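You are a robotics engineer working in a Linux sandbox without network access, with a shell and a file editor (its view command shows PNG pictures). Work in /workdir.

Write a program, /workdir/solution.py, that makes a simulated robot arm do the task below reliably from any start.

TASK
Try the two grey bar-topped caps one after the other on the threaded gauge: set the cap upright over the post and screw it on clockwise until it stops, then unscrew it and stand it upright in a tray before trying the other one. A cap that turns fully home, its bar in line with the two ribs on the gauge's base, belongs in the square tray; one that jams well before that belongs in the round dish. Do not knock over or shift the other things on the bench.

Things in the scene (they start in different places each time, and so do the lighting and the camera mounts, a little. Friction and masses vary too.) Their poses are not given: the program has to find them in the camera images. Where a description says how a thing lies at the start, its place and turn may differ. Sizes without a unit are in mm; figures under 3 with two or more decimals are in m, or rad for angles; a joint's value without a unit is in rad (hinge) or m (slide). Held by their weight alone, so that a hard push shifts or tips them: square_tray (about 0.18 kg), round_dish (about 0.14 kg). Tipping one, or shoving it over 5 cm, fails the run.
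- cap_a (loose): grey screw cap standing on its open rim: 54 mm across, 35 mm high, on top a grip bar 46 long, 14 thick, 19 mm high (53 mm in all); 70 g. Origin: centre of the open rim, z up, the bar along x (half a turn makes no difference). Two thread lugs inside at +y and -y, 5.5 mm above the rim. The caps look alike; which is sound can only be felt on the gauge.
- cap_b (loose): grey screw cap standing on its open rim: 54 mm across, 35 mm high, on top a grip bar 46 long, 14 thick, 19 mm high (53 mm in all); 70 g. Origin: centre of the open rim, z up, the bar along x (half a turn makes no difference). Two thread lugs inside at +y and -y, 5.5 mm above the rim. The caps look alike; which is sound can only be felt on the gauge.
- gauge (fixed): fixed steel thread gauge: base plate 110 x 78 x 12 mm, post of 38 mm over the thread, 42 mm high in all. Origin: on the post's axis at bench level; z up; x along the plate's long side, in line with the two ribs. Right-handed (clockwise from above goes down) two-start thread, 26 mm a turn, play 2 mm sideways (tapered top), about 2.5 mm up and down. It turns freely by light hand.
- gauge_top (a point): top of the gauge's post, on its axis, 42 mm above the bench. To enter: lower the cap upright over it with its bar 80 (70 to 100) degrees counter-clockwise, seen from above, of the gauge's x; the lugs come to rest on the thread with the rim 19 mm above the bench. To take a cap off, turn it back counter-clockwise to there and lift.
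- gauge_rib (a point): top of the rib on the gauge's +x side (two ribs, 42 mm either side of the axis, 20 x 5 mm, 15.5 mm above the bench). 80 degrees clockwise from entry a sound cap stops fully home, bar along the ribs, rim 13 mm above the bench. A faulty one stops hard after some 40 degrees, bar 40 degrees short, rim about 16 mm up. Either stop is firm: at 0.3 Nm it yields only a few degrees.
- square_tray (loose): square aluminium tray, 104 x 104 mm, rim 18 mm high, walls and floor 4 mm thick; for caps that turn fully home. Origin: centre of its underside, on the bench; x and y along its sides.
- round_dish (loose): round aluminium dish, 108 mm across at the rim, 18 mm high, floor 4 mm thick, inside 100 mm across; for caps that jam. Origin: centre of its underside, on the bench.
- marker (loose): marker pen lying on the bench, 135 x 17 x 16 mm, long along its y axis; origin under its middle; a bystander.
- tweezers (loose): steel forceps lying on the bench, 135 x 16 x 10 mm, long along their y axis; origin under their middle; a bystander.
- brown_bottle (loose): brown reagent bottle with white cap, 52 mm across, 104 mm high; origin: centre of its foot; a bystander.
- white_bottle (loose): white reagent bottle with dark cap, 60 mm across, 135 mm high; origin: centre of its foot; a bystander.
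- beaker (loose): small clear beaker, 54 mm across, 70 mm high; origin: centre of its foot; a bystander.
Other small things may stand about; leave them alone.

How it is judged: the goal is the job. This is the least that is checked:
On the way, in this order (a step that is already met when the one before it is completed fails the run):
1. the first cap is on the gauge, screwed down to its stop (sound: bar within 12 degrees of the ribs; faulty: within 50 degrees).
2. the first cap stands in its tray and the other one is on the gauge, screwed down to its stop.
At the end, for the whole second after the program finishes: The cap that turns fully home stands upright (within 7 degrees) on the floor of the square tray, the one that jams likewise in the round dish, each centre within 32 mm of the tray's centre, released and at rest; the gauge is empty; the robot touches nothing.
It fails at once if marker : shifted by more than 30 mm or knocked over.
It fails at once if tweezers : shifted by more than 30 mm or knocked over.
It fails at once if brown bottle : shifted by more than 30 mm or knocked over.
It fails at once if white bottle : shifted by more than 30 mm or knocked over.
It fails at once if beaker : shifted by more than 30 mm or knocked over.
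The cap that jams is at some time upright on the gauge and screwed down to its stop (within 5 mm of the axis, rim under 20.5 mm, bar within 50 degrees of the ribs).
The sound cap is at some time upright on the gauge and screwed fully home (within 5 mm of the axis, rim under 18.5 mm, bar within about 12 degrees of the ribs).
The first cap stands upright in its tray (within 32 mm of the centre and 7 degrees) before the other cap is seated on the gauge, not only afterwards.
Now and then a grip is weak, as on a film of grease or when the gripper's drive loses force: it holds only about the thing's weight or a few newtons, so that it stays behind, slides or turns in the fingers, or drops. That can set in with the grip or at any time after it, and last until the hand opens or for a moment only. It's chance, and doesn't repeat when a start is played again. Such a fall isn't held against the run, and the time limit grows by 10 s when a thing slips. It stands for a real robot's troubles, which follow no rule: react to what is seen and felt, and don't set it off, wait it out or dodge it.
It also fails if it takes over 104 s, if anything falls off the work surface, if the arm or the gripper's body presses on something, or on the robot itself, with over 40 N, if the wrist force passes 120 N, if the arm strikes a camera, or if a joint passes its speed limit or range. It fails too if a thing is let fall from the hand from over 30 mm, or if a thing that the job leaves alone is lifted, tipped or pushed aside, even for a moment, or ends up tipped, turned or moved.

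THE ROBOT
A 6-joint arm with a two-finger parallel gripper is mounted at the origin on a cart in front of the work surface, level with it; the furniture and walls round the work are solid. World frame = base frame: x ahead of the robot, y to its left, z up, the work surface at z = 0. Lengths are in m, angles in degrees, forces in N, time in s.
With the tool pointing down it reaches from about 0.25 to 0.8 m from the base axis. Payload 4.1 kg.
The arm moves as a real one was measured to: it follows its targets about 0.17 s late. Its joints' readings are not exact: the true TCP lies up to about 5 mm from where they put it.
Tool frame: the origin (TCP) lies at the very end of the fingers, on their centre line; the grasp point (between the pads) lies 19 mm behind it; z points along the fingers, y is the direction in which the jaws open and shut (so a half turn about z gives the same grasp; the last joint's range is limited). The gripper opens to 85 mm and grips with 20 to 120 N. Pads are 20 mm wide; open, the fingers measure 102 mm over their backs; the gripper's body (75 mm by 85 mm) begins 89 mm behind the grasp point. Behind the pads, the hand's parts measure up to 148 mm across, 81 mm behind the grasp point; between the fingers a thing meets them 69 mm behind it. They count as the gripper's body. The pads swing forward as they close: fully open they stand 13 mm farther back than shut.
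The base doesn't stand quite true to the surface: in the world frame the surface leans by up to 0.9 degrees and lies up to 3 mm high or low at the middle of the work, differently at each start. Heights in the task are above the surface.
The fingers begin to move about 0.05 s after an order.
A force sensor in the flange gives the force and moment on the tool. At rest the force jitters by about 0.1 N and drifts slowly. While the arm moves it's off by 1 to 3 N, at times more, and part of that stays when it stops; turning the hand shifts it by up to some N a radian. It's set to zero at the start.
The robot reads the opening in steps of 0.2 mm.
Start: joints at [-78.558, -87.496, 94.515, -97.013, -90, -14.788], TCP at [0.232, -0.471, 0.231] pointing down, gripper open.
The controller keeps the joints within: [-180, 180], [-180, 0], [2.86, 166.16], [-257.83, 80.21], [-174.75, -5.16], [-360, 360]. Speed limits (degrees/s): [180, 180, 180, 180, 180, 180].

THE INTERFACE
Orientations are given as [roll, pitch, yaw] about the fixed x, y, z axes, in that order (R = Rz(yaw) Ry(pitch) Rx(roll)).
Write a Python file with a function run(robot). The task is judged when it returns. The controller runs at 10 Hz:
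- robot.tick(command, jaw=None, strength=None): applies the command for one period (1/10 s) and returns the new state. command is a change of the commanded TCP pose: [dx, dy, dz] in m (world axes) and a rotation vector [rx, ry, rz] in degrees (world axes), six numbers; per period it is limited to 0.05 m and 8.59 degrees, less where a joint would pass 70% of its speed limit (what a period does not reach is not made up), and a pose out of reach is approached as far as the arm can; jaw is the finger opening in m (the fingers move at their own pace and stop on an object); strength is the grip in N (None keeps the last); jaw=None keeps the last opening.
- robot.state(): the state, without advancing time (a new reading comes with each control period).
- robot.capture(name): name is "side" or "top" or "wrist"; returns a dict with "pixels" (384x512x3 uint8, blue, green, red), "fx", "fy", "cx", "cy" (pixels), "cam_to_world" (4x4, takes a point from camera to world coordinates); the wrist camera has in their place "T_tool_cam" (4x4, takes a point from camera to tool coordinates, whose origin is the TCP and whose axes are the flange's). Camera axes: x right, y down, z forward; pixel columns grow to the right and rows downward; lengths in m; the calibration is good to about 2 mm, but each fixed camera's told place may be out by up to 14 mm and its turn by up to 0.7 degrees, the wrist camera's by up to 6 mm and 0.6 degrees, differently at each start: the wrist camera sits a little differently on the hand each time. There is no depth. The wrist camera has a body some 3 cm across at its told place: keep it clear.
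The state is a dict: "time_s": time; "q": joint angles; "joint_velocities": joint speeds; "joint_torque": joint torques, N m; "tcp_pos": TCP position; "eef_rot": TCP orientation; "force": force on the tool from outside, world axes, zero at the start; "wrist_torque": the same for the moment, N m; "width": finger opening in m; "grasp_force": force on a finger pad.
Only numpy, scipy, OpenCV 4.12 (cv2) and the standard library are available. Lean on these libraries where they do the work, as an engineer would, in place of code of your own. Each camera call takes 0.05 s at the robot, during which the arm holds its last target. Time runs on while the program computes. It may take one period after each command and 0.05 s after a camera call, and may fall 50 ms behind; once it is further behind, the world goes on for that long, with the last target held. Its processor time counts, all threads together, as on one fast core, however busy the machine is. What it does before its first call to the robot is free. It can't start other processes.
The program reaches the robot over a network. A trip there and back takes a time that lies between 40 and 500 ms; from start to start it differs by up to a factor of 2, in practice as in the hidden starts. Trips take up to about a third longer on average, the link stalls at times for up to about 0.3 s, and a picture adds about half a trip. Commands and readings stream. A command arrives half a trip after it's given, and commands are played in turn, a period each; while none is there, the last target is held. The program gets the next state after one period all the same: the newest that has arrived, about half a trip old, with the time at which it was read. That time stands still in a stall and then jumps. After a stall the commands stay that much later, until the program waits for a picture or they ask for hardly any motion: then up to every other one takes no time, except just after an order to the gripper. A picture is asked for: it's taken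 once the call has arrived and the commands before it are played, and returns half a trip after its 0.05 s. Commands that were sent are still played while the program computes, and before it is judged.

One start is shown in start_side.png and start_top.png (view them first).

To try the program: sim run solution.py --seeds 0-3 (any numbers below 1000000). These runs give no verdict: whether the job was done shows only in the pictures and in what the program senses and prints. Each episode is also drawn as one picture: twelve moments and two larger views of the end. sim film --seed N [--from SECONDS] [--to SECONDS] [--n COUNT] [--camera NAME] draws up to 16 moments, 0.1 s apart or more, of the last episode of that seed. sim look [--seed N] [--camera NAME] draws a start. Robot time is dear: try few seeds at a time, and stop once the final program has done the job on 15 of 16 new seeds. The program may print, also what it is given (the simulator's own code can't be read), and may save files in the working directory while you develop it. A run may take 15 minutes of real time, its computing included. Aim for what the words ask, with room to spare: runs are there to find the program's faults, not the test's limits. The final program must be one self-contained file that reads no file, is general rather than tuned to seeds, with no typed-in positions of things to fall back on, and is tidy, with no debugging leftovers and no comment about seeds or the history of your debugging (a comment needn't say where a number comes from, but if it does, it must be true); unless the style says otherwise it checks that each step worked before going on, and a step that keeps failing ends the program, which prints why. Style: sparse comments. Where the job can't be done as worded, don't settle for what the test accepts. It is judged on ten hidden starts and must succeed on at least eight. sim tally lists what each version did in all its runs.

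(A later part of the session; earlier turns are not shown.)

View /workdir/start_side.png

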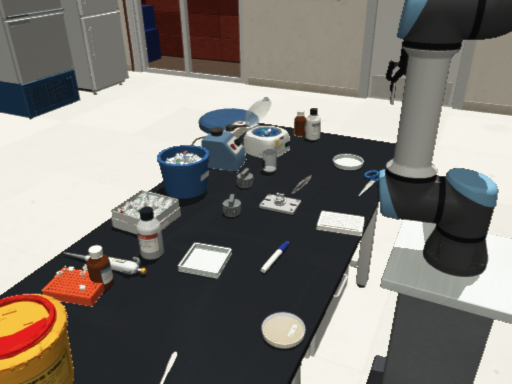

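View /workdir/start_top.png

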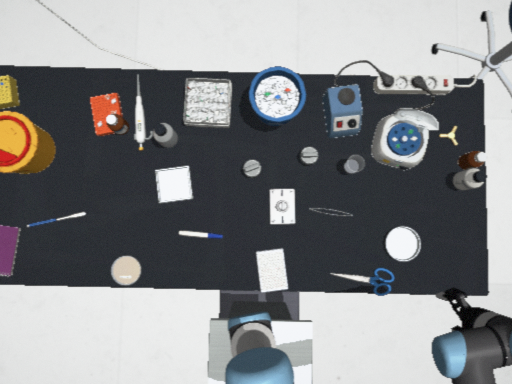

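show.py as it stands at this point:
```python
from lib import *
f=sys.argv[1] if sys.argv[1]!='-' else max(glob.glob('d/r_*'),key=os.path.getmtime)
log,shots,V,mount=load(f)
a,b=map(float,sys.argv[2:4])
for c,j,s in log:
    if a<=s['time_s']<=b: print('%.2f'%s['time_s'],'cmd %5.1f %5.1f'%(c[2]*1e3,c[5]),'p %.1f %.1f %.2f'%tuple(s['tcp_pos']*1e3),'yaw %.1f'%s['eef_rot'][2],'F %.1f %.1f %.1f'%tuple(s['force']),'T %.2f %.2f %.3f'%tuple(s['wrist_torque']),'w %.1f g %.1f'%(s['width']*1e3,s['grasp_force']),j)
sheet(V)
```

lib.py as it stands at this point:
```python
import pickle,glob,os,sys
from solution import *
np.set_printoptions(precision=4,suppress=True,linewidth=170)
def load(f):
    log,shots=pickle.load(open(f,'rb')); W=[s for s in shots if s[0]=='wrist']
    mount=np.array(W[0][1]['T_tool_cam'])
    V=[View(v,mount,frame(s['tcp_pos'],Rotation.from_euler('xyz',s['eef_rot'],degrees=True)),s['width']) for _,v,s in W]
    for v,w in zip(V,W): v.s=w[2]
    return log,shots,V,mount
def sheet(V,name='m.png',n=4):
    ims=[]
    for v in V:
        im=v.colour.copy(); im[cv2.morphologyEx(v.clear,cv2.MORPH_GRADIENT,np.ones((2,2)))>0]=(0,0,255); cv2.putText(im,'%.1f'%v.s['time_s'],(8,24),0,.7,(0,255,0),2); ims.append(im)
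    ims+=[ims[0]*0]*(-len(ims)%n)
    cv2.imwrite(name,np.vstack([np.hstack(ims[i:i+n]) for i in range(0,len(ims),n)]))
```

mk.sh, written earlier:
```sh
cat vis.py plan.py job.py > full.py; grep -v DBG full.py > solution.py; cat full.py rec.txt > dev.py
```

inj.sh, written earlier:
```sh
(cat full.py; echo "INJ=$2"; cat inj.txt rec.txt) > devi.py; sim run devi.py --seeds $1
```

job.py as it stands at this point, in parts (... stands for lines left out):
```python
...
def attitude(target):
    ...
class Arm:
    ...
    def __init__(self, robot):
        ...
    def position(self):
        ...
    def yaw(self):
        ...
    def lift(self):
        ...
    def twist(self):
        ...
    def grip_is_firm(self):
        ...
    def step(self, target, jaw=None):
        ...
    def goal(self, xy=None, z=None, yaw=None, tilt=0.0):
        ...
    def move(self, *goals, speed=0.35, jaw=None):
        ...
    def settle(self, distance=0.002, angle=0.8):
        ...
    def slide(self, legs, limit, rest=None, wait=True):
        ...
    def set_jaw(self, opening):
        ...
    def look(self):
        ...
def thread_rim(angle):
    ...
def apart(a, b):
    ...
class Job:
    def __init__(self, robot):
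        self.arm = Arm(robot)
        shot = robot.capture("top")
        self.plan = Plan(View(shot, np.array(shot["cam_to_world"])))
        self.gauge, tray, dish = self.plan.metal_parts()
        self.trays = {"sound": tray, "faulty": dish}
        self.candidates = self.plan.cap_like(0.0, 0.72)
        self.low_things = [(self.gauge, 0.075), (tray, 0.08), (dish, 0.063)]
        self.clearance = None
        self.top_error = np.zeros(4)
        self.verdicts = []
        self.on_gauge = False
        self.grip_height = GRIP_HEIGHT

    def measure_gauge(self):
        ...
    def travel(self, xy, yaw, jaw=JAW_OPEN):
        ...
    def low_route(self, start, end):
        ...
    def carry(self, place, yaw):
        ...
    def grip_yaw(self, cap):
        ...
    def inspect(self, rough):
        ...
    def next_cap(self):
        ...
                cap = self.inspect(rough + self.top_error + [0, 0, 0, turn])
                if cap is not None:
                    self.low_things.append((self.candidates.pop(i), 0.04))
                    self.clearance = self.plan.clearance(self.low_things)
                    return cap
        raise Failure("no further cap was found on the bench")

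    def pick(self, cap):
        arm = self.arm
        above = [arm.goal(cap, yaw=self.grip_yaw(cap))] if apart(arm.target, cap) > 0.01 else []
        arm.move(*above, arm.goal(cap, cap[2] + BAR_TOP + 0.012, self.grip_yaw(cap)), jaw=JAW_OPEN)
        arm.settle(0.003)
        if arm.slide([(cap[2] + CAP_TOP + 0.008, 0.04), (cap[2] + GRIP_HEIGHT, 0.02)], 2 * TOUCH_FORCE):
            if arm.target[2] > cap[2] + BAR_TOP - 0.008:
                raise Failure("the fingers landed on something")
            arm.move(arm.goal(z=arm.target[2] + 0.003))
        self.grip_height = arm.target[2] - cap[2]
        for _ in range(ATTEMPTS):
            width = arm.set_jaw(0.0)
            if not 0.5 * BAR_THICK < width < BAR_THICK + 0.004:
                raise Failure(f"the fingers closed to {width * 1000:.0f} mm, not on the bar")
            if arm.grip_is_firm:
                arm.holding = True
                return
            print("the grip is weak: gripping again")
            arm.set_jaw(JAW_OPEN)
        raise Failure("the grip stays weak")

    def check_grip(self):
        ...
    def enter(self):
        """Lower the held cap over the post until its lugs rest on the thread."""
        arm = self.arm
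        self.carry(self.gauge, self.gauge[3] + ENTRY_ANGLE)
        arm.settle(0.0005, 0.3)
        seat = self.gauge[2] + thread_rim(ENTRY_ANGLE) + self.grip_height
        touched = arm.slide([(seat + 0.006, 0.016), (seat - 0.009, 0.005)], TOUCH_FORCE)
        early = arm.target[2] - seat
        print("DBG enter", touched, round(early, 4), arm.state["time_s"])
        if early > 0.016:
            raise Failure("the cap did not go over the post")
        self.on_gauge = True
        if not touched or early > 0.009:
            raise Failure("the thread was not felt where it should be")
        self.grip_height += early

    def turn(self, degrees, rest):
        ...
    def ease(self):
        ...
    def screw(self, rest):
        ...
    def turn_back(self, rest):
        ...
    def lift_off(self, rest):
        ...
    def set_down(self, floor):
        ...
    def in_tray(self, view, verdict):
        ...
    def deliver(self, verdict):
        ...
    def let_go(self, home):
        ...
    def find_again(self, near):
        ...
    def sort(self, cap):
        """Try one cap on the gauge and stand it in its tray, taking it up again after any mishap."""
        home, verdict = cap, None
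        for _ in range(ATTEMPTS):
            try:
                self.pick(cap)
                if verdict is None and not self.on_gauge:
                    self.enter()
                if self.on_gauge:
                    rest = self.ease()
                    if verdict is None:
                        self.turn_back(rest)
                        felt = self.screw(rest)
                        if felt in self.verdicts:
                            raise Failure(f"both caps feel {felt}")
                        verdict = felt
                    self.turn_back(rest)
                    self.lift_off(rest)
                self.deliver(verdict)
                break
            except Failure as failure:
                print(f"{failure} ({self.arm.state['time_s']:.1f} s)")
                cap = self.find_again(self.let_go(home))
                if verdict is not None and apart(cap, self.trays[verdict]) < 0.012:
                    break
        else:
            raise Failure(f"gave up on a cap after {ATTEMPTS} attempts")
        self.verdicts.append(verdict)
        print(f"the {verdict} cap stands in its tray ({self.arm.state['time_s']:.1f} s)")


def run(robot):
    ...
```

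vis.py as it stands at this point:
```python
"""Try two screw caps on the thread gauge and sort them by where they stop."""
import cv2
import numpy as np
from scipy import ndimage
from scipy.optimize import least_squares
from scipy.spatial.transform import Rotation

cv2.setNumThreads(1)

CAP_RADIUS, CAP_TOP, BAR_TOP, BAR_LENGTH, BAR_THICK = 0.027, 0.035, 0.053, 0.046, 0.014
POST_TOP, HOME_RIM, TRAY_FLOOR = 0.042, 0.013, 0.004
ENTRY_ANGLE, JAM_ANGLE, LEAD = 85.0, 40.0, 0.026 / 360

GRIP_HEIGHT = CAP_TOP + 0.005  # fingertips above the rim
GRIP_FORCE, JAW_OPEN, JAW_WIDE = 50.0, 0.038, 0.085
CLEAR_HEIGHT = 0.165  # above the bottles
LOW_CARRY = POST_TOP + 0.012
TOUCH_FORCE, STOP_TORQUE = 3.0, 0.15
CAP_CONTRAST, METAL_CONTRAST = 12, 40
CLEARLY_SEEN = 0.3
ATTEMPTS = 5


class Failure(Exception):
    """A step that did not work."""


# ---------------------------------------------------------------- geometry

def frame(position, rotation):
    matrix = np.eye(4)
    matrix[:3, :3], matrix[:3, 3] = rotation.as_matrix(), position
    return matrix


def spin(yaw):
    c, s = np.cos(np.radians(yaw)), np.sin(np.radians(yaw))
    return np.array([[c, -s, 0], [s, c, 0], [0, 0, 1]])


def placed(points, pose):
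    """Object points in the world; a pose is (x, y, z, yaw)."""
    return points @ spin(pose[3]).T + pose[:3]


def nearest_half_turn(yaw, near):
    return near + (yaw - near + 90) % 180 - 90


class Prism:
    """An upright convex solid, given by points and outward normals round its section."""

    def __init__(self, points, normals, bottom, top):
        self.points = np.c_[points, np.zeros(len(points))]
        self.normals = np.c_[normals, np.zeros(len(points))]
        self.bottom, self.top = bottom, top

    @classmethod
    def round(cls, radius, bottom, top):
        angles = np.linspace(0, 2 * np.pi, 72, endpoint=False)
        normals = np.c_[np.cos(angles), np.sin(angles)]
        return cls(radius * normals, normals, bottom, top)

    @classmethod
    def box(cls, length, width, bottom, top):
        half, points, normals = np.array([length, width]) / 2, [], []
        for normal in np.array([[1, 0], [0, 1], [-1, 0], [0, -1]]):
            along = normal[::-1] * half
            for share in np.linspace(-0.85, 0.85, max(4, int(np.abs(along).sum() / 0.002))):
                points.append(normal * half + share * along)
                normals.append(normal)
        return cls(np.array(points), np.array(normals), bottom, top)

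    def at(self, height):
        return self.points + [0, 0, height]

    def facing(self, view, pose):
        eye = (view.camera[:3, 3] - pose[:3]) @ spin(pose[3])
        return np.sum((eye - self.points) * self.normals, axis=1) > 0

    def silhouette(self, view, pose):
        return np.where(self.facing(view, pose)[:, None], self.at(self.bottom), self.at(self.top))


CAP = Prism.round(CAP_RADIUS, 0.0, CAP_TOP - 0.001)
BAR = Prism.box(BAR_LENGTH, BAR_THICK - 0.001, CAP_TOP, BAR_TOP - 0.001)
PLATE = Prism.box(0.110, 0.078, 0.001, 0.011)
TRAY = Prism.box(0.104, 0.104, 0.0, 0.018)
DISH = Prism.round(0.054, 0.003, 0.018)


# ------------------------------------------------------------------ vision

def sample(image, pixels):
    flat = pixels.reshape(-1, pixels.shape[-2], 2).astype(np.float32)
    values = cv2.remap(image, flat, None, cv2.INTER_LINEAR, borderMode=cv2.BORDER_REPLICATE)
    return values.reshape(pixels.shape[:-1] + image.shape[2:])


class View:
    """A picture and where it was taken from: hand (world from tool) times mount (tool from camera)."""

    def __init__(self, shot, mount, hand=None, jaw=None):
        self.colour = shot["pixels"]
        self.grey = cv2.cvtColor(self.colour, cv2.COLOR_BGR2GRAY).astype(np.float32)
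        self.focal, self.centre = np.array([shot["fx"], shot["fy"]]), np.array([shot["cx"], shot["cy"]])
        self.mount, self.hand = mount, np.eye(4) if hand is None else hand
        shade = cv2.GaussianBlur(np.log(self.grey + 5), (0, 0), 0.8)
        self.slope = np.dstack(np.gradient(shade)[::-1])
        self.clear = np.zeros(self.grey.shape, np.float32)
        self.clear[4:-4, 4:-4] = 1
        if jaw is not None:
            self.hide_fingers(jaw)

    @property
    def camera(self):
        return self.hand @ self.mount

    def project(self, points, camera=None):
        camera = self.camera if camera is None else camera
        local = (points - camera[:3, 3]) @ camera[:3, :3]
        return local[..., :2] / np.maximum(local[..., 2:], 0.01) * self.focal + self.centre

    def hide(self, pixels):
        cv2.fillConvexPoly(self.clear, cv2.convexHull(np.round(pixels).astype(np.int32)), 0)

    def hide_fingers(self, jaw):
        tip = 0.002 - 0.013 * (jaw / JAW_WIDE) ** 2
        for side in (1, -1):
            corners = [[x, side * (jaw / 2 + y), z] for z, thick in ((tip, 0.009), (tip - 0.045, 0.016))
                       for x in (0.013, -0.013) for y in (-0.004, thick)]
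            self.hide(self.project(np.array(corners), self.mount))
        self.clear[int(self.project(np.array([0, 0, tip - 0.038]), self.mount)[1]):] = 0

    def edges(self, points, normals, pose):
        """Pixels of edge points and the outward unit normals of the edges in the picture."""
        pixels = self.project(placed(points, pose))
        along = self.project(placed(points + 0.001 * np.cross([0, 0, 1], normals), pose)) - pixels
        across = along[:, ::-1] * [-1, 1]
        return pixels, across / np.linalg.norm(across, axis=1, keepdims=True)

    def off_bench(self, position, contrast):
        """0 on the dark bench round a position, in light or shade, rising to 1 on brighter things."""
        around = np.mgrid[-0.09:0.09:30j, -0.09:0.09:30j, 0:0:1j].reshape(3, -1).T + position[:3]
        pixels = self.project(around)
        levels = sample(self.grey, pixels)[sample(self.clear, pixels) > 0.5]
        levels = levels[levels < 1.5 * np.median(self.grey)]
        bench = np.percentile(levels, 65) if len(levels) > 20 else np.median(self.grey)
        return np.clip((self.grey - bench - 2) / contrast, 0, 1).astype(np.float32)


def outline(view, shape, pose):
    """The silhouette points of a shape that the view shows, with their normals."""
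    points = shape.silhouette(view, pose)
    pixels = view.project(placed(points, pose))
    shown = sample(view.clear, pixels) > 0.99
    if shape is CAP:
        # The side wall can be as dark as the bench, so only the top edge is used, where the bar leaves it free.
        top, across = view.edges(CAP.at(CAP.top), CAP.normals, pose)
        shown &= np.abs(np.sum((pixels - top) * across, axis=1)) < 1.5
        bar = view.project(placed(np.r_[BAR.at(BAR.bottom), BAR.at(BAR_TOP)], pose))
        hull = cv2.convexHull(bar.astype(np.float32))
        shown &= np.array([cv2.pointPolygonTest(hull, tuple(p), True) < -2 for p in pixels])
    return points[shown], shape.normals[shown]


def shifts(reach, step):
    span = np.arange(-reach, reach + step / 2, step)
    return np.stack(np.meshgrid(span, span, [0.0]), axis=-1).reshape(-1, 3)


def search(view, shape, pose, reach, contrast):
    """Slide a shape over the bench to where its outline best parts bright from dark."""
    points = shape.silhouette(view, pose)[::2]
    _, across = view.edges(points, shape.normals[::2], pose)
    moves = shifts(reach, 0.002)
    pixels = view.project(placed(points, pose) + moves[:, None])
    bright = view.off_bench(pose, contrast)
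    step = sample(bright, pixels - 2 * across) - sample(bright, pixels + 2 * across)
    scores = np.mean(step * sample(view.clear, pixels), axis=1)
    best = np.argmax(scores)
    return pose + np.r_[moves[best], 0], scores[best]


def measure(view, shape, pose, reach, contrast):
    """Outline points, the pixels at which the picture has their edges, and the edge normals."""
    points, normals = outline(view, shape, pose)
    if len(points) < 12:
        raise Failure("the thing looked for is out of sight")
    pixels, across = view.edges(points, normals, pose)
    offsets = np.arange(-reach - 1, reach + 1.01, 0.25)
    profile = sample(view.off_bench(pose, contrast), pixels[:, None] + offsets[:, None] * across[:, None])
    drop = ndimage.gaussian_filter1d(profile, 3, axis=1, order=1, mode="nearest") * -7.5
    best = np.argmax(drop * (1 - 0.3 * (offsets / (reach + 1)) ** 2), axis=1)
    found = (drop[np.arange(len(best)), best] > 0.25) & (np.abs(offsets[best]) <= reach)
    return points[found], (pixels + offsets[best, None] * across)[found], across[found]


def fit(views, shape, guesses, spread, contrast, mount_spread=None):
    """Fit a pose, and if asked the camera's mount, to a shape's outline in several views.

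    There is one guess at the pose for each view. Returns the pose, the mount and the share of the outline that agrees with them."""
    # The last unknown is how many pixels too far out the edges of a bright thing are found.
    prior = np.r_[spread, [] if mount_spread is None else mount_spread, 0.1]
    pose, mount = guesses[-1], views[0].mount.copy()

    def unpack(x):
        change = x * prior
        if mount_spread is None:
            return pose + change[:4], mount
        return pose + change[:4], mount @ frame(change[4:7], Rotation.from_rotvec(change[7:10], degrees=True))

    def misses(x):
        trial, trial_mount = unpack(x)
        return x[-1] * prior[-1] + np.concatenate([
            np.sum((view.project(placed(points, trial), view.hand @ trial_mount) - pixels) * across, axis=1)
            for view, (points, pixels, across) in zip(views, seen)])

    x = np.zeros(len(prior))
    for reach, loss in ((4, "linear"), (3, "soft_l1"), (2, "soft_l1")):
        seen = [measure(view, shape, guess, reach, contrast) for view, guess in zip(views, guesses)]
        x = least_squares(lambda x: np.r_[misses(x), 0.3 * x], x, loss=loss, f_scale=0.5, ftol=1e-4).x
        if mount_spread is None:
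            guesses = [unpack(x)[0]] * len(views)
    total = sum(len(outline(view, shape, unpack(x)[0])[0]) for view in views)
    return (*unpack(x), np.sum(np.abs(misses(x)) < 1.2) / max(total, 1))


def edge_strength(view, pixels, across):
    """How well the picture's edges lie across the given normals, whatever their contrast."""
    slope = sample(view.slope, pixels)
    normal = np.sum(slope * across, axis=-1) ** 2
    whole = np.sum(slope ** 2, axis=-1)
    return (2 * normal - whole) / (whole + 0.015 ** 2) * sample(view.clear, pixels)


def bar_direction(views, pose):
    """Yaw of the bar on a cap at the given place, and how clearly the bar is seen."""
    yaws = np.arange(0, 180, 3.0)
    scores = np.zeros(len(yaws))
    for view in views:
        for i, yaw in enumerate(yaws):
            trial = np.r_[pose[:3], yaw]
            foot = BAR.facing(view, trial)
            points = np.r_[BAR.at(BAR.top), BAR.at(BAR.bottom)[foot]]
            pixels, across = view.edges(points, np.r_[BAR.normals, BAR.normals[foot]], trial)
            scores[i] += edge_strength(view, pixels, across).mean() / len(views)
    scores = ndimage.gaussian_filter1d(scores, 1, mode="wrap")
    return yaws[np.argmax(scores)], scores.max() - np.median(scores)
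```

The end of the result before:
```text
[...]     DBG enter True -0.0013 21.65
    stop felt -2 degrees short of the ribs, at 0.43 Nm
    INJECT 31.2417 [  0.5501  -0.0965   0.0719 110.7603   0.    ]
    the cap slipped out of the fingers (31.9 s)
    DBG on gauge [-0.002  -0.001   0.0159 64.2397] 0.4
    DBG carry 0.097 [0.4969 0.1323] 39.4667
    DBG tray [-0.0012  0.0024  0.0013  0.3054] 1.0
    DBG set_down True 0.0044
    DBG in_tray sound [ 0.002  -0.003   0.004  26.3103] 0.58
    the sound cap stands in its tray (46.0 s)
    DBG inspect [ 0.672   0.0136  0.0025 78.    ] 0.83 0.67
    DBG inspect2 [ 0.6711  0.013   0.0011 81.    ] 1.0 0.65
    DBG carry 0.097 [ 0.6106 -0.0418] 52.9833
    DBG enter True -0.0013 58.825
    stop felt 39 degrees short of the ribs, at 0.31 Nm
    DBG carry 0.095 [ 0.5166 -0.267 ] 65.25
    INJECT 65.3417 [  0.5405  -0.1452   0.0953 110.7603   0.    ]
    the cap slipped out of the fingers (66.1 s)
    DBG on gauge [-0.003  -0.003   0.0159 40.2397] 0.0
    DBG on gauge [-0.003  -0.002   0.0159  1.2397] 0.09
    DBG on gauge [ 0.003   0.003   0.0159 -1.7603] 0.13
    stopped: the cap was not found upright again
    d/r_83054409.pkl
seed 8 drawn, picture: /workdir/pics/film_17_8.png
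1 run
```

```bash
cd /workdir; python3 show.py d/r_86436513.pkl 29 45 | awk 'NR%2==0' | cut -c1-125; python3 - <<'E'
from lib import *
V=load('d/r_83054409.pkl')[2]; W=load('d/r_86436513.pkl')[2]; sheet([V[6],*V[-3:],*W[6:10]],'m1.png')
E
```

View /workdir/m1.png

```text
29.18 cmd  -0.5   0.0 p 459.8 91.3 68.30 yaw 89.8 F -7.8 -10.5 0.8 T -0.31 0.29 -0.453 w 13.5 g 6.8 None
29.38 cmd  -0.5   0.0 p 459.8 91.3 67.34 yaw 89.8 F -7.8 -9.8 1.1 T -0.30 0.30 -0.451 w 13.5 g 6.9 None
29.59 cmd  -0.5   0.0 p 459.8 91.3 66.33 yaw 89.8 F -7.3 -9.7 0.7 T -0.28 0.30 -0.416 w 13.5 g 7.1 None
29.80 cmd  -0.5   0.0 p 459.8 91.3 65.32 yaw 89.8 F -7.5 -10.1 1.2 T -0.31 0.29 -0.439 w 13.5 g 7.2 None
29.99 cmd  -0.5   0.0 p 459.8 91.3 64.39 yaw 89.8 F -7.9 -9.4 1.5 T -0.28 0.30 -0.434 w 13.5 g 6.6 None
30.19 cmd  -0.5   0.0 p 459.8 91.3 63.42 yaw 89.8 F -7.7 -9.2 1.2 T -0.29 0.27 -0.432 w 13.5 g 6.7 None
30.38 cmd  -0.5   0.0 p 459.8 91.3 62.50 yaw 89.8 F -7.9 -10.3 1.2 T -0.30 0.29 -0.452 w 13.5 g 6.6 None
30.59 cmd  -0.5   0.0 p 459.8 91.3 61.49 yaw 89.8 F -7.8 -9.5 1.1 T -0.28 0.30 -0.435 w 13.5 g 6.6 None
30.78 cmd  -0.5   0.0 p 459.8 91.3 60.56 yaw 89.8 F -7.3 -9.8 1.2 T -0.29 0.27 -0.428 w 13.5 g 6.6 None
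30.98 cmd  -0.5   0.0 p 460.0 91.2 59.90 yaw 89.8 F -8.5 -9.3 8.3 T -0.21 0.66 -0.450 w 13.7 g 7.7 None
31.19 cmd   0.5   0.0 p 460.7 91.2 59.48 yaw 89.8 F -8.1 -8.8 16.2 T -0.04 0.53 -0.470 w 14.1 g 10.2 None
31.39 cmd   0.0   0.0 p 460.1 91.3 59.88 yaw 89.8 F -7.2 -9.5 1.4 T -0.24 0.02 -0.455 w 14.1 g 1.6 None
31.59 cmd   0.0   0.0 p 459.8 91.3 60.66 yaw 89.8 F -8.1 -9.8 -0.9 T -0.29 0.20 -0.454 w 13.5 g 6.4 None
31.79 cmd   0.0   0.0 p 459.8 91.3 60.84 yaw 89.8 F -8.2 -9.8 -0.6 T -0.28 0.19 -0.444 w 13.5 g 6.4 0.038
31.98 cmd   0.0   0.0 p 459.8 91.3 60.88 yaw 89.8 F -8.1 -9.4 -0.3 T -0.28 0.24 -0.438 w 22.0 g 0.0 0.038
32.19 cmd  34.7   0.0 p 459.8 91.3 60.89 yaw 89.8 F -8.1 -9.5 -0.1 T -0.28 0.23 -0.439 w 38.0 g 0.0 None
32.40 cmd  23.1   0.0 p 459.4 91.3 67.98 yaw 89.8 F -7.4 -9.9 -2.1 T -0.29 0.22 -0.424 w 38.0 g 0.0 None
32.58 cmd   0.0   0.0 p 460.9 90.2 116.16 yaw 89.8 F -7.8 -8.8 -0.6 T -0.19 0.22 -0.451 w 38.0 g 0.0 None
32.78 cmd   0.0   0.0 p 460.7 75.0 156.39 yaw 89.8 F -7.1 -8.7 0.1 T -0.21 0.22 -0.408 w 38.0 g 0.0 0.085
32.97 cmd   0.0   0.0 p 460.0 56.8 164.02 yaw 89.8 F -7.2 -9.8 0.2 T -0.35 0.21 -0.415 w 43.9 g 0.0 None
33.48 cmd   0.0  -6.0 p 459.7 51.3 164.99 yaw 89.8 F -7.5 -9.1 0.1 T -0.27 0.21 -0.418 w 85.1 g 0.0 0.038
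33.69 cmd   0.0  -6.0 p 459.8 57.7 165.00 yaw 85.9 F -7.8 -10.4 0.6 T -0.36 0.18 -0.427 w 64.1 g 0.0 0.038
33.88 cmd -17.1  -2.0 p 459.9 74.0 164.68 yaw 76.3 F -7.8 -9.0 1.0 T -0.24 0.23 -0.430 w 38.4 g 0.0 0.038
34.08 cmd -17.1   0.0 p 460.4 87.9 147.58 yaw 68.1 F -8.3 -7.0 1.7 T -0.18 0.23 -0.395 w 38.0 g 0.0 0.038
34.29 cmd   0.0   0.0 p 460.1 90.9 108.05 yaw 66.2 F -8.6 -7.3 -0.9 T -0.23 0.23 -0.388 w 38.0 g 0.0 None
34.48 cmd   0.0   0.0 p 459.7 91.2 90.88 yaw 66.0 F -8.8 -7.3 0.1 T -0.24 0.23 -0.394 w 38.0 g 0.0 None
34.68 cmd  -3.7   0.0 p 459.8 91.3 88.30 yaw 66.0 F -8.7 -7.3 0.7 T -0.22 0.24 -0.391 w 38.0 g 0.0 None
34.88 cmd  -3.7   0.0 p 459.8 91.3 83.16 yaw 66.0 F -8.5 -7.1 0.1 T -0.21 0.24 -0.396 w 38.0 g 0.0 None
35.08 cmd  -3.7   0.0 p 459.8 91.3 76.26 yaw 66.0 F -8.2 -7.5 0.6 T -0.22 0.23 -0.387 w 38.0 g 0.0 None
35.27 cmd  -1.5   0.0 p 459.8 91.3 69.32 yaw 66.0 F -9.1 -7.3 0.2 T -0.22 0.25 -0.395 w 38.0 g 0.0 None
35.48 cmd   0.0   0.0 p 459.8 91.3 64.71 yaw 66.0 F -8.3 -7.2 0.2 T -0.22 0.23 -0.379 w 38.0 g 0.0 None
35.68 cmd   0.0   0.0 p 459.8 91.3 63.40 yaw 66.0 F -8.7 -7.6 0.1 T -0.22 0.24 -0.389 w 38.0 g 0.0 0.0
35.88 cmd   0.0   0.0 p 459.8 91.3 63.28 yaw 66.0 F -8.4 -7.7 0.2 T -0.23 0.23 -0.390 w 20.8 g 0.0 0.0
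36.08 cmd   0.0   0.0 p 460.2 91.2 63.56 yaw 66.0 F -7.2 -7.3 2.6 T -0.24 -0.24 -0.416 w 10.0 g 51.2 0.0
36.27 cmd   0.5   0.0 p 460.2 91.2 63.56 yaw 66.0 F -7.3 -7.1 2.9 T -0.23 -0.23 -0.414 w 10.0 g 51.2 None
36.40 cmd   0.0   0.0 p 460.2 91.2 63.58 yaw 66.0 F -7.2 -7.3 2.0 T -0.25 -0.19 -0.412 w 10.0 g 51.2 None
36.68 cmd   0.0   0.0 p 459.8 91.2 63.98 yaw 66.0 F -8.5 -7.4 -0.4 T -0.27 0.20 -0.383 w 10.0 g 51.0 None
36.89 cmd   0.4   5.0 p 459.8 91.3 64.04 yaw 66.0 F -8.2 -7.3 -0.7 T -0.25 0.21 -0.385 w 10.0 g 51.0 None
37.08 cmd   0.4   5.0 p 459.8 91.2 64.29 yaw 69.6 F -9.2 -8.5 0.2 T -0.30 0.24 -0.414 w 10.0 g 51.0 None
37.27 cmd   0.0   0.0 p 459.7 91.3 64.93 yaw 78.7 F -8.3 -9.1 -1.1 T -0.28 0.22 -0.420 w 10.0 g 50.9 None
37.48 cmd   0.0   0.0 p 459.8 91.3 65.57 yaw 87.5 F -8.2 -9.8 -0.4 T -0.31 0.21 -0.433 w 10.0 g 51.0 None
37.69 cmd  -0.2  -3.0 p 459.8 91.3 65.73 yaw 89.6 F -7.5 -9.9 -0.8 T -0.32 0.20 -0.443 w 10.0 g 51.0 None
37.89 cmd  -0.2  -3.0 p 459.8 91.3 65.71 yaw 89.2 F -7.2 -9.7 -0.6 T -0.29 0.19 -0.435 w 10.0 g 50.9 None
38.08 cmd  -0.2  -3.0 p 459.8 91.3 65.41 yaw 85.1 F -7.7 -9.1 -0.7 T -0.27 0.20 -0.413 w 10.0 g 50.9 None
38.28 cmd  -0.2  -3.0 p 459.8 91.3 64.97 yaw 79.0 F -7.4 -8.7 -0.5 T -0.26 0.23 -0.423 w 10.0 g 50.9 None
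38.48 cmd  -0.2  -3.0 p 459.8 91.3 64.53 yaw 73.0 F -8.5 -7.9 -0.0 T -0.25 0.22 -0.406 w 10.0 g 50.9 None
38.67 cmd  -0.2  -3.0 p 459.8 91.3 64.13 yaw 67.3 F -8.2 -7.4 -0.5 T -0.23 0.23 -0.389 w 10.0 g 50.9 None
38.88 cmd  -0.2  -2.2 p 459.8 91.3 63.66 yaw 61.0 F -8.6 -7.0 -0.6 T -0.21 0.24 -0.384 w 10.0 g 50.9 None
39.06 cmd  -0.1  -1.4 p 459.8 91.3 63.32 yaw 55.9 F -9.2 -5.7 0.5 T -0.16 0.28 -0.374 w 10.0 g 51.0 None
39.29 cmd  -0.1  -0.9 p 459.9 91.3 63.09 yaw 50.7 F -9.4 -5.2 3.3 T 0.00 0.37 -0.337 w 10.0 g 51.2 None
39.48 cmd  -0.0  -0.6 p 460.0 91.3 63.00 yaw 48.0 F -9.7 -4.9 4.6 T 0.08 0.42 -0.348 w 10.0 g 51.3 None
39.69 cmd   0.0  -0.6 p 460.1 91.3 62.96 yaw 46.1 F -9.9 -5.1 4.9 T 0.11 0.40 -0.329 w 10.0 g 51.4 None
39.89 cmd   0.0  -0.6 p 460.0 91.3 62.94 yaw 44.8 F -9.2 -4.4 4.4 T 0.16 0.35 -0.305 w 10.0 g 51.4 None
40.08 cmd   0.0  -0.6 p 460.0 91.3 62.97 yaw 43.6 F -9.1 -4.4 4.3 T 0.14 0.33 -0.313 w 10.0 g 51.3 None
40.29 cmd   0.0  -0.6 p 460.0 91.3 62.98 yaw 42.3 F -9.7 -3.8 4.6 T 0.14 0.34 -0.310 w 10.0 g 51.3 None
40.48 cmd  -0.0  -0.6 p 460.0 91.3 63.00 yaw 41.2 F -10.0 -4.3 4.1 T 0.14 0.33 -0.317 w 10.0 g 51.3 None
40.68 cmd  -0.0  -0.9 p 460.0 91.3 63.01 yaw 40.0 F -9.4 -4.3 3.8 T 0.13 0.32 -0.299 w 10.0 g 51.2 None
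40.87 cmd  -0.1  -1.3 p 460.0 91.3 63.00 yaw 38.8 F -9.3 -3.6 3.3 T 0.15 0.33 -0.307 w 10.0 g 51.2 None
41.08 cmd  -0.1  -1.8 p 460.0 91.3 62.97 yaw 36.8 F -9.5 -3.5 3.6 T 0.16 0.34 -0.298 w 10.0 g 51.3 None
41.27 cmd  -0.1  -2.6 p 460.1 91.3 62.93 yaw 34.3 F -9.0 -3.6 5.1 T 0.18 0.33 -0.263 w 10.0 g 51.4 None
41.49 cmd  -0.1  -3.0 p 460.2 91.3 62.82 yaw 30.2 F -9.7 -3.3 6.3 T 0.22 0.40 -0.257 w 10.0 g 51.6 None
41.68 cmd  -0.1  -3.0 p 460.3 91.3 62.70 yaw 25.1 F -10.0 -3.0 10.5 T 0.13 0.68 -0.219 w 10.0 g 51.9 None
41.88 cmd   0.1  -2.0 p 460.3 91.3 62.62 yaw 19.2 F -13.5 -2.0 15.6 T 0.24 1.73 -0.162 w 10.0 g 52.4 None
42.09 cmd   0.2  -1.2 p 460.1 91.5 62.57 yaw 13.6 F -16.4 0.3 18.7 T 0.72 2.62 -0.099 w 10.0 g 52.6 None
42.27 cmd   0.0   0.0 p 459.9 91.6 62.60 yaw 10.0 F -15.7 1.3 15.2 T 1.04 2.50 -0.072 w 10.0 g 52.4 None
42.48 cmd   0.0   0.0 p 459.7 91.7 62.69 yaw 7.5 F -13.8 2.1 10.0 T 1.17 1.94 -0.061 w 10.0 g 51.9 None
42.68 cmd   0.1  -0.8 p 459.7 91.7 62.71 yaw 6.9 F -12.8 1.9 8.8 T 1.15 1.82 -0.060 w 10.0 g 51.8 None
42.88 cmd   0.1  -0.6 p 459.7 91.7 62.71 yaw 6.7 F -12.5 1.7 8.5 T 1.13 1.80 -0.023 w 10.0 g 51.7 None
43.08 cmd   0.0   0.0 p 459.6 91.7 62.74 yaw 5.6 F -12.3 1.9 6.7 T 1.05 1.67 -0.027 w 10.0 g 51.5 None
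43.27 cmd   0.0  -0.6 p 459.5 91.7 62.78 yaw 4.9 F -12.2 2.1 5.6 T 0.98 1.59 -0.050 w 10.0 g 51.4 None
43.48 cmd   0.0  -0.6 p 459.5 91.7 62.77 yaw 4.7 F -11.6 1.7 5.3 T 0.96 1.58 -0.011 w 10.0 g 51.4 None
43.59 cmd   0.0  -0.6 p 459.5 91.7 62.77 yaw 4.3 F -12.2 1.9 4.7 T 0.92 1.62 -0.028 w 10.0 g 51.4 None
43.89 cmd   0.0  -0.6 p 459.4 91.6 62.79 yaw 2.7 F -12.4 2.0 3.8 T 0.77 1.65 -0.016 w 10.0 g 51.3 None
44.09 cmd   0.0   0.0 p 459.4 91.6 62.77 yaw 1.7 F -12.0 1.2 2.6 T 0.67 1.60 0.005 w 10.0 g 51.2 None
44.28 cmd   0.0   0.0 p 459.3 91.6 62.76 yaw 0.6 F -12.3 1.3 1.9 T 0.57 1.63 0.039 w 10.0 g 51.2 None
44.49 cmd  -0.0  -0.6 p 459.3 91.5 62.75 yaw 0.1 F -12.5 1.0 2.2 T 0.54 1.63 0.049 w 10.0 g 51.2 None
44.68 cmd  -0.0  -0.6 p 459.3 91.5 62.73 yaw -0.2 F -12.5 0.9 2.7 T 0.52 1.71 0.064 w 10.0 g 51.2 None
44.88 cmd   0.0   0.0 p 459.3 91.5 62.71 yaw -1.2 F -12.7 0.8 3.4 T 0.46 1.85 0.087 w 10.0 g 51.3 None
```

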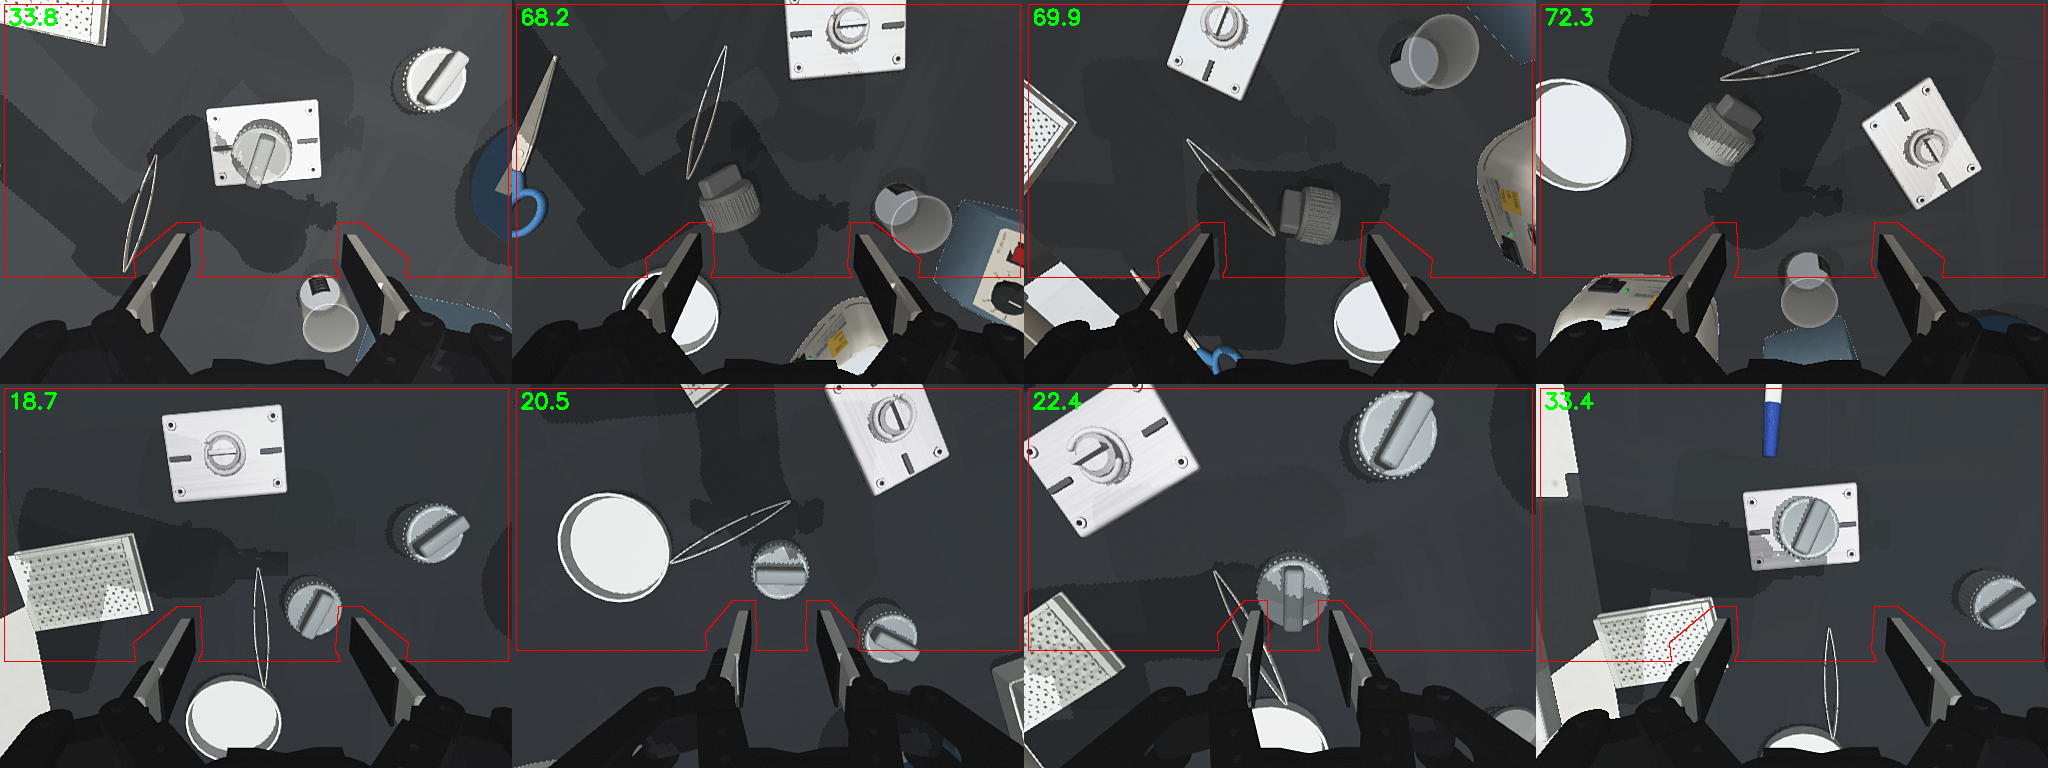

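```bash
cd /workdir; python3 - <<'E'
s=open('job.py').read()
a=s.index("    def pick(");b=s.index("        for _ in range(ATTEMPTS):\n            width")
s=s[:a]+'''    def pick(self, cap):
        """Grip the bar with the fingertips resting on the cap's top, which levels a cap that leans."""
        arm = self.arm
        top = cap[2] + CAP_TOP
        above = [arm.goal(cap, yaw=self.grip_yaw(cap))] if apart(arm.target, cap) > 0.01 else []
        arm.move(*above, arm.goal(cap, cap[2] + BAR_TOP + 0.01, self.grip_yaw(cap)), jaw=JAW_OPEN)
        arm.settle(0.003)
        rest = arm.lift
        if arm.slide([(top + 0.009, 0.035)], 2 * TOUCH_FORCE, rest, wait=False):
            raise Failure("the fingers landed on something")
        arm.step(arm.target, JAW_LOOSE)
        touched = arm.slide([(top + 0.004, 0.012), (top - 0.009, 0.005)], TOUCH_FORCE, rest)
        print("DBG pick", touched, round(arm.target[2] - top, 4))
        if not touched or arm.target[2] > top + 0.009:
            raise Failure("the top of the cap was not felt where it should be")
        self.grip_height = arm.target[2] - cap[2]
'''+s[b:]
s=s.replace("self.grip_height = GRIP_HEIGHT","self.grip_height = CAP_TOP  # fingertips above the rim")
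s=s.replace("if not touched or early > 0.009:","if not touched or early > 0.008:")
open('job.py','w').write(s)
s=open('vis.py').read()
s=s.replace("GRIP_HEIGHT = CAP_TOP + 0.005  # fingertips above the rim\n","").replace("GRIP_FORCE, JAW_OPEN, JAW_WIDE = 50.0, 0.038, 0.085","GRIP_FORCE = 50.0\nJAW_LOOSE, JAW_OPEN, JAW_WIDE = 0.021, 0.038, 0.085")
open('vis.py','w').write(s)
E
sh mk.sh; sh inj.sh 9 "{('screw',0):3,('screw',1):12}" ; sh inj.sh 10 "{('enter',0):26,('set_down',1):0}"
```

```text
seed 9: ran (82.03 s, 0.14 s of it while the program computed)
  peaks (forces smoothed over 0.04 s; joint_speed as a share of its limit): {'wrist_N': 22.58, 'joint_speed': 0.44}
  printed:
    DBG gauge [ 0.5219 -0.0775  0.0018 27.7381] 1.0 [-0.0121 -0.0095  0.0018  0.    ]
    DBG inspect [ 0.6759 -0.0695  0.0018 99.    ] 0.74 0.55
    DBG inspect2 [ 0.677  -0.0686  0.0004 99.    ] 0.96 0.64
    DBG pick True 0.0021
    DBG carry 0.093 [ 0.5994 -0.0731] 14.2167
    DBG enter True -0.0004 19.7083
    INJECT 20.6083 [  0.5219  -0.0775   0.0575 100.7381   0.    ]
    the grip gave way on the gauge (21.0 s)
    DBG on gauge [-0.001   0.001   0.0159 50.2619] 0.3
    DBG on gauge [ 0.002   0.      0.0159 56.2619] 0.38
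    DBG pick True 0.0027
    stop felt -6 degrees short of the ribs, at 0.17 Nm
    DBG carry 0.093 [0.4758 0.155 ] 40.2833
    DBG tray [-0.0019  0.0043 -0.0001  0.7933] 1.0
    DBG set_down True 0.0032
    DBG in_tray sound [ 0.001  -0.002   0.004  30.9703] 0.68
    the sound cap stands in its tray (46.8 s)
    DBG inspect [ 0.6739  0.1205  0.0018 66.    ] 0.74 0.62
    DBG inspect2 [ 0.6744  0.1203 -0.0004 66.    ] 0.93 0.67
    DBG pick True 0.0018
    DBG carry 0.093 [0.5982 0.0214] 53.7917
    DBG enter True -0.0003 59.8
    INJECT 61.6917 [ 0.5219 -0.0775  0.0554 74.6981  0.    ]
    the grip gave way on the gauge (62.0 s)
    DBG on gauge [ 0.001  -0.002   0.0159 41.2619] 0.6
    DBG pick True 0.0005
    stop felt 39 degrees short of the ribs, at 0.26 Nm
    DBG carry 0.091 [ 0.5077 -0.1858] 74.975
    DBG tray [-0.0004 -0.001   0.0015 -0.0186] 0.66
    DBG set_down True 0.0016
    DBG in_tray faulty [ 0.      0.001   0.004  41.0548] 0.6
    the faulty cap stands in its tray (80.6 s)
    d/r_82583215.pkl
seed 9 drawn, picture: /workdir/pics/film_18_9.png
1 run
seed 10: stopped at 104.01 s: out of time (104.01 s, 0.22 s of it while the program computed)
  peaks (forces smoothed over 0.04 s; joint_speed as a share of its limit): {'wrist_N': 20.22, 'joint_speed': 0.44}
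  printed:
    DBG gauge [ 0.5707  0.0449  0.0039 -8.079 ] 1.0 [ 0.0042 -0.0078  0.0039  0.    ]
    DBG inspect [ 0.6682 -0.1418  0.0039 60.    ] 0.93 0.71
    DBG inspect2 [ 0.6667 -0.1408  0.0033 60.    ] 1.0 0.65
    DBG pick True -0.0001
    DBG carry 0.093 [ 0.6543 -0.0296] 14.9417
    INJECT 17.5417 [ 0.5707  0.0449  0.0837 76.921   0.    ]
    the cap slipped out of the fingers (18.1 s)
    DBG on gauge [ 0.002   0.      0.0159 41.079 ] 0.56
    DBG pick True 0.0012
    stop felt 38 degrees short of the ribs, at 0.29 Nm
    DBG carry 0.201 None 31.4417
    DBG tray [-0.0016 -0.0041 -0.0003  3.7192] 1.0204081632653061
    DBG set_down True 0.0011
    DBG in_tray faulty [  0.       0.002    0.004  161.2808] 0.62
    the faulty cap stands in its tray (39.0 s)
    DBG inspect [ 0.6982  0.0862  0.0039 69.    ] 0.62 0.53
    DBG inspect2 [ 0.6974  0.086   0.0053 63.    ] 0.57 0.56
    DBG pick True -0.0007
    DBG carry 0.092 [0.6341 0.0654] 47.0583
    DBG enter True 0.0018 51.9583
    the grip gave way on the gauge (52.6 s)
    DBG on gauge [ 0.003   0.003   0.0159 62.079 ] 0.45
    DBG pick True 0.0038
    no stop was felt (68.3 s)
    DBG on gauge [  0.003   -0.002    0.0159 170.079 ] 0.42
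    DBG pick True 0.0063
    stop felt 60 degrees short of the ribs, at 1.17 Nm
    the cap caught where it has no stop (78.4 s)
    DBG on gauge [ 0.003   0.      0.0159 38.079 ] 0.51
    DBG pick True 0.0018
    stop felt -2 degrees short of the ribs, at 0.21 Nm
    DBG carry 0.095 [0.5232 0.2422] 94.775
    DBG tray [-0.0019  0.0005  0.0023  0.5694] 1.0
    INJECT 97.5333 [ 0.5536  0.443   0.0855 76.921   0.    ]
    the cap slipped out of the fingers (98.1 s)
    DBG on gauge [-0.003  -0.003   0.0159  8.079 ] 0.0
    DBG in_tray sound [-0.016  -0.007   0.004  -1.4393] 0.51
    DBG pick True 0.0018
    DBG carry 0.095 [0.5456 0.4395] 103.425
    d/r_82731612.pkl
seed 10 drawn, picture: /workdir/pics/film_19_10.png
1 run
```

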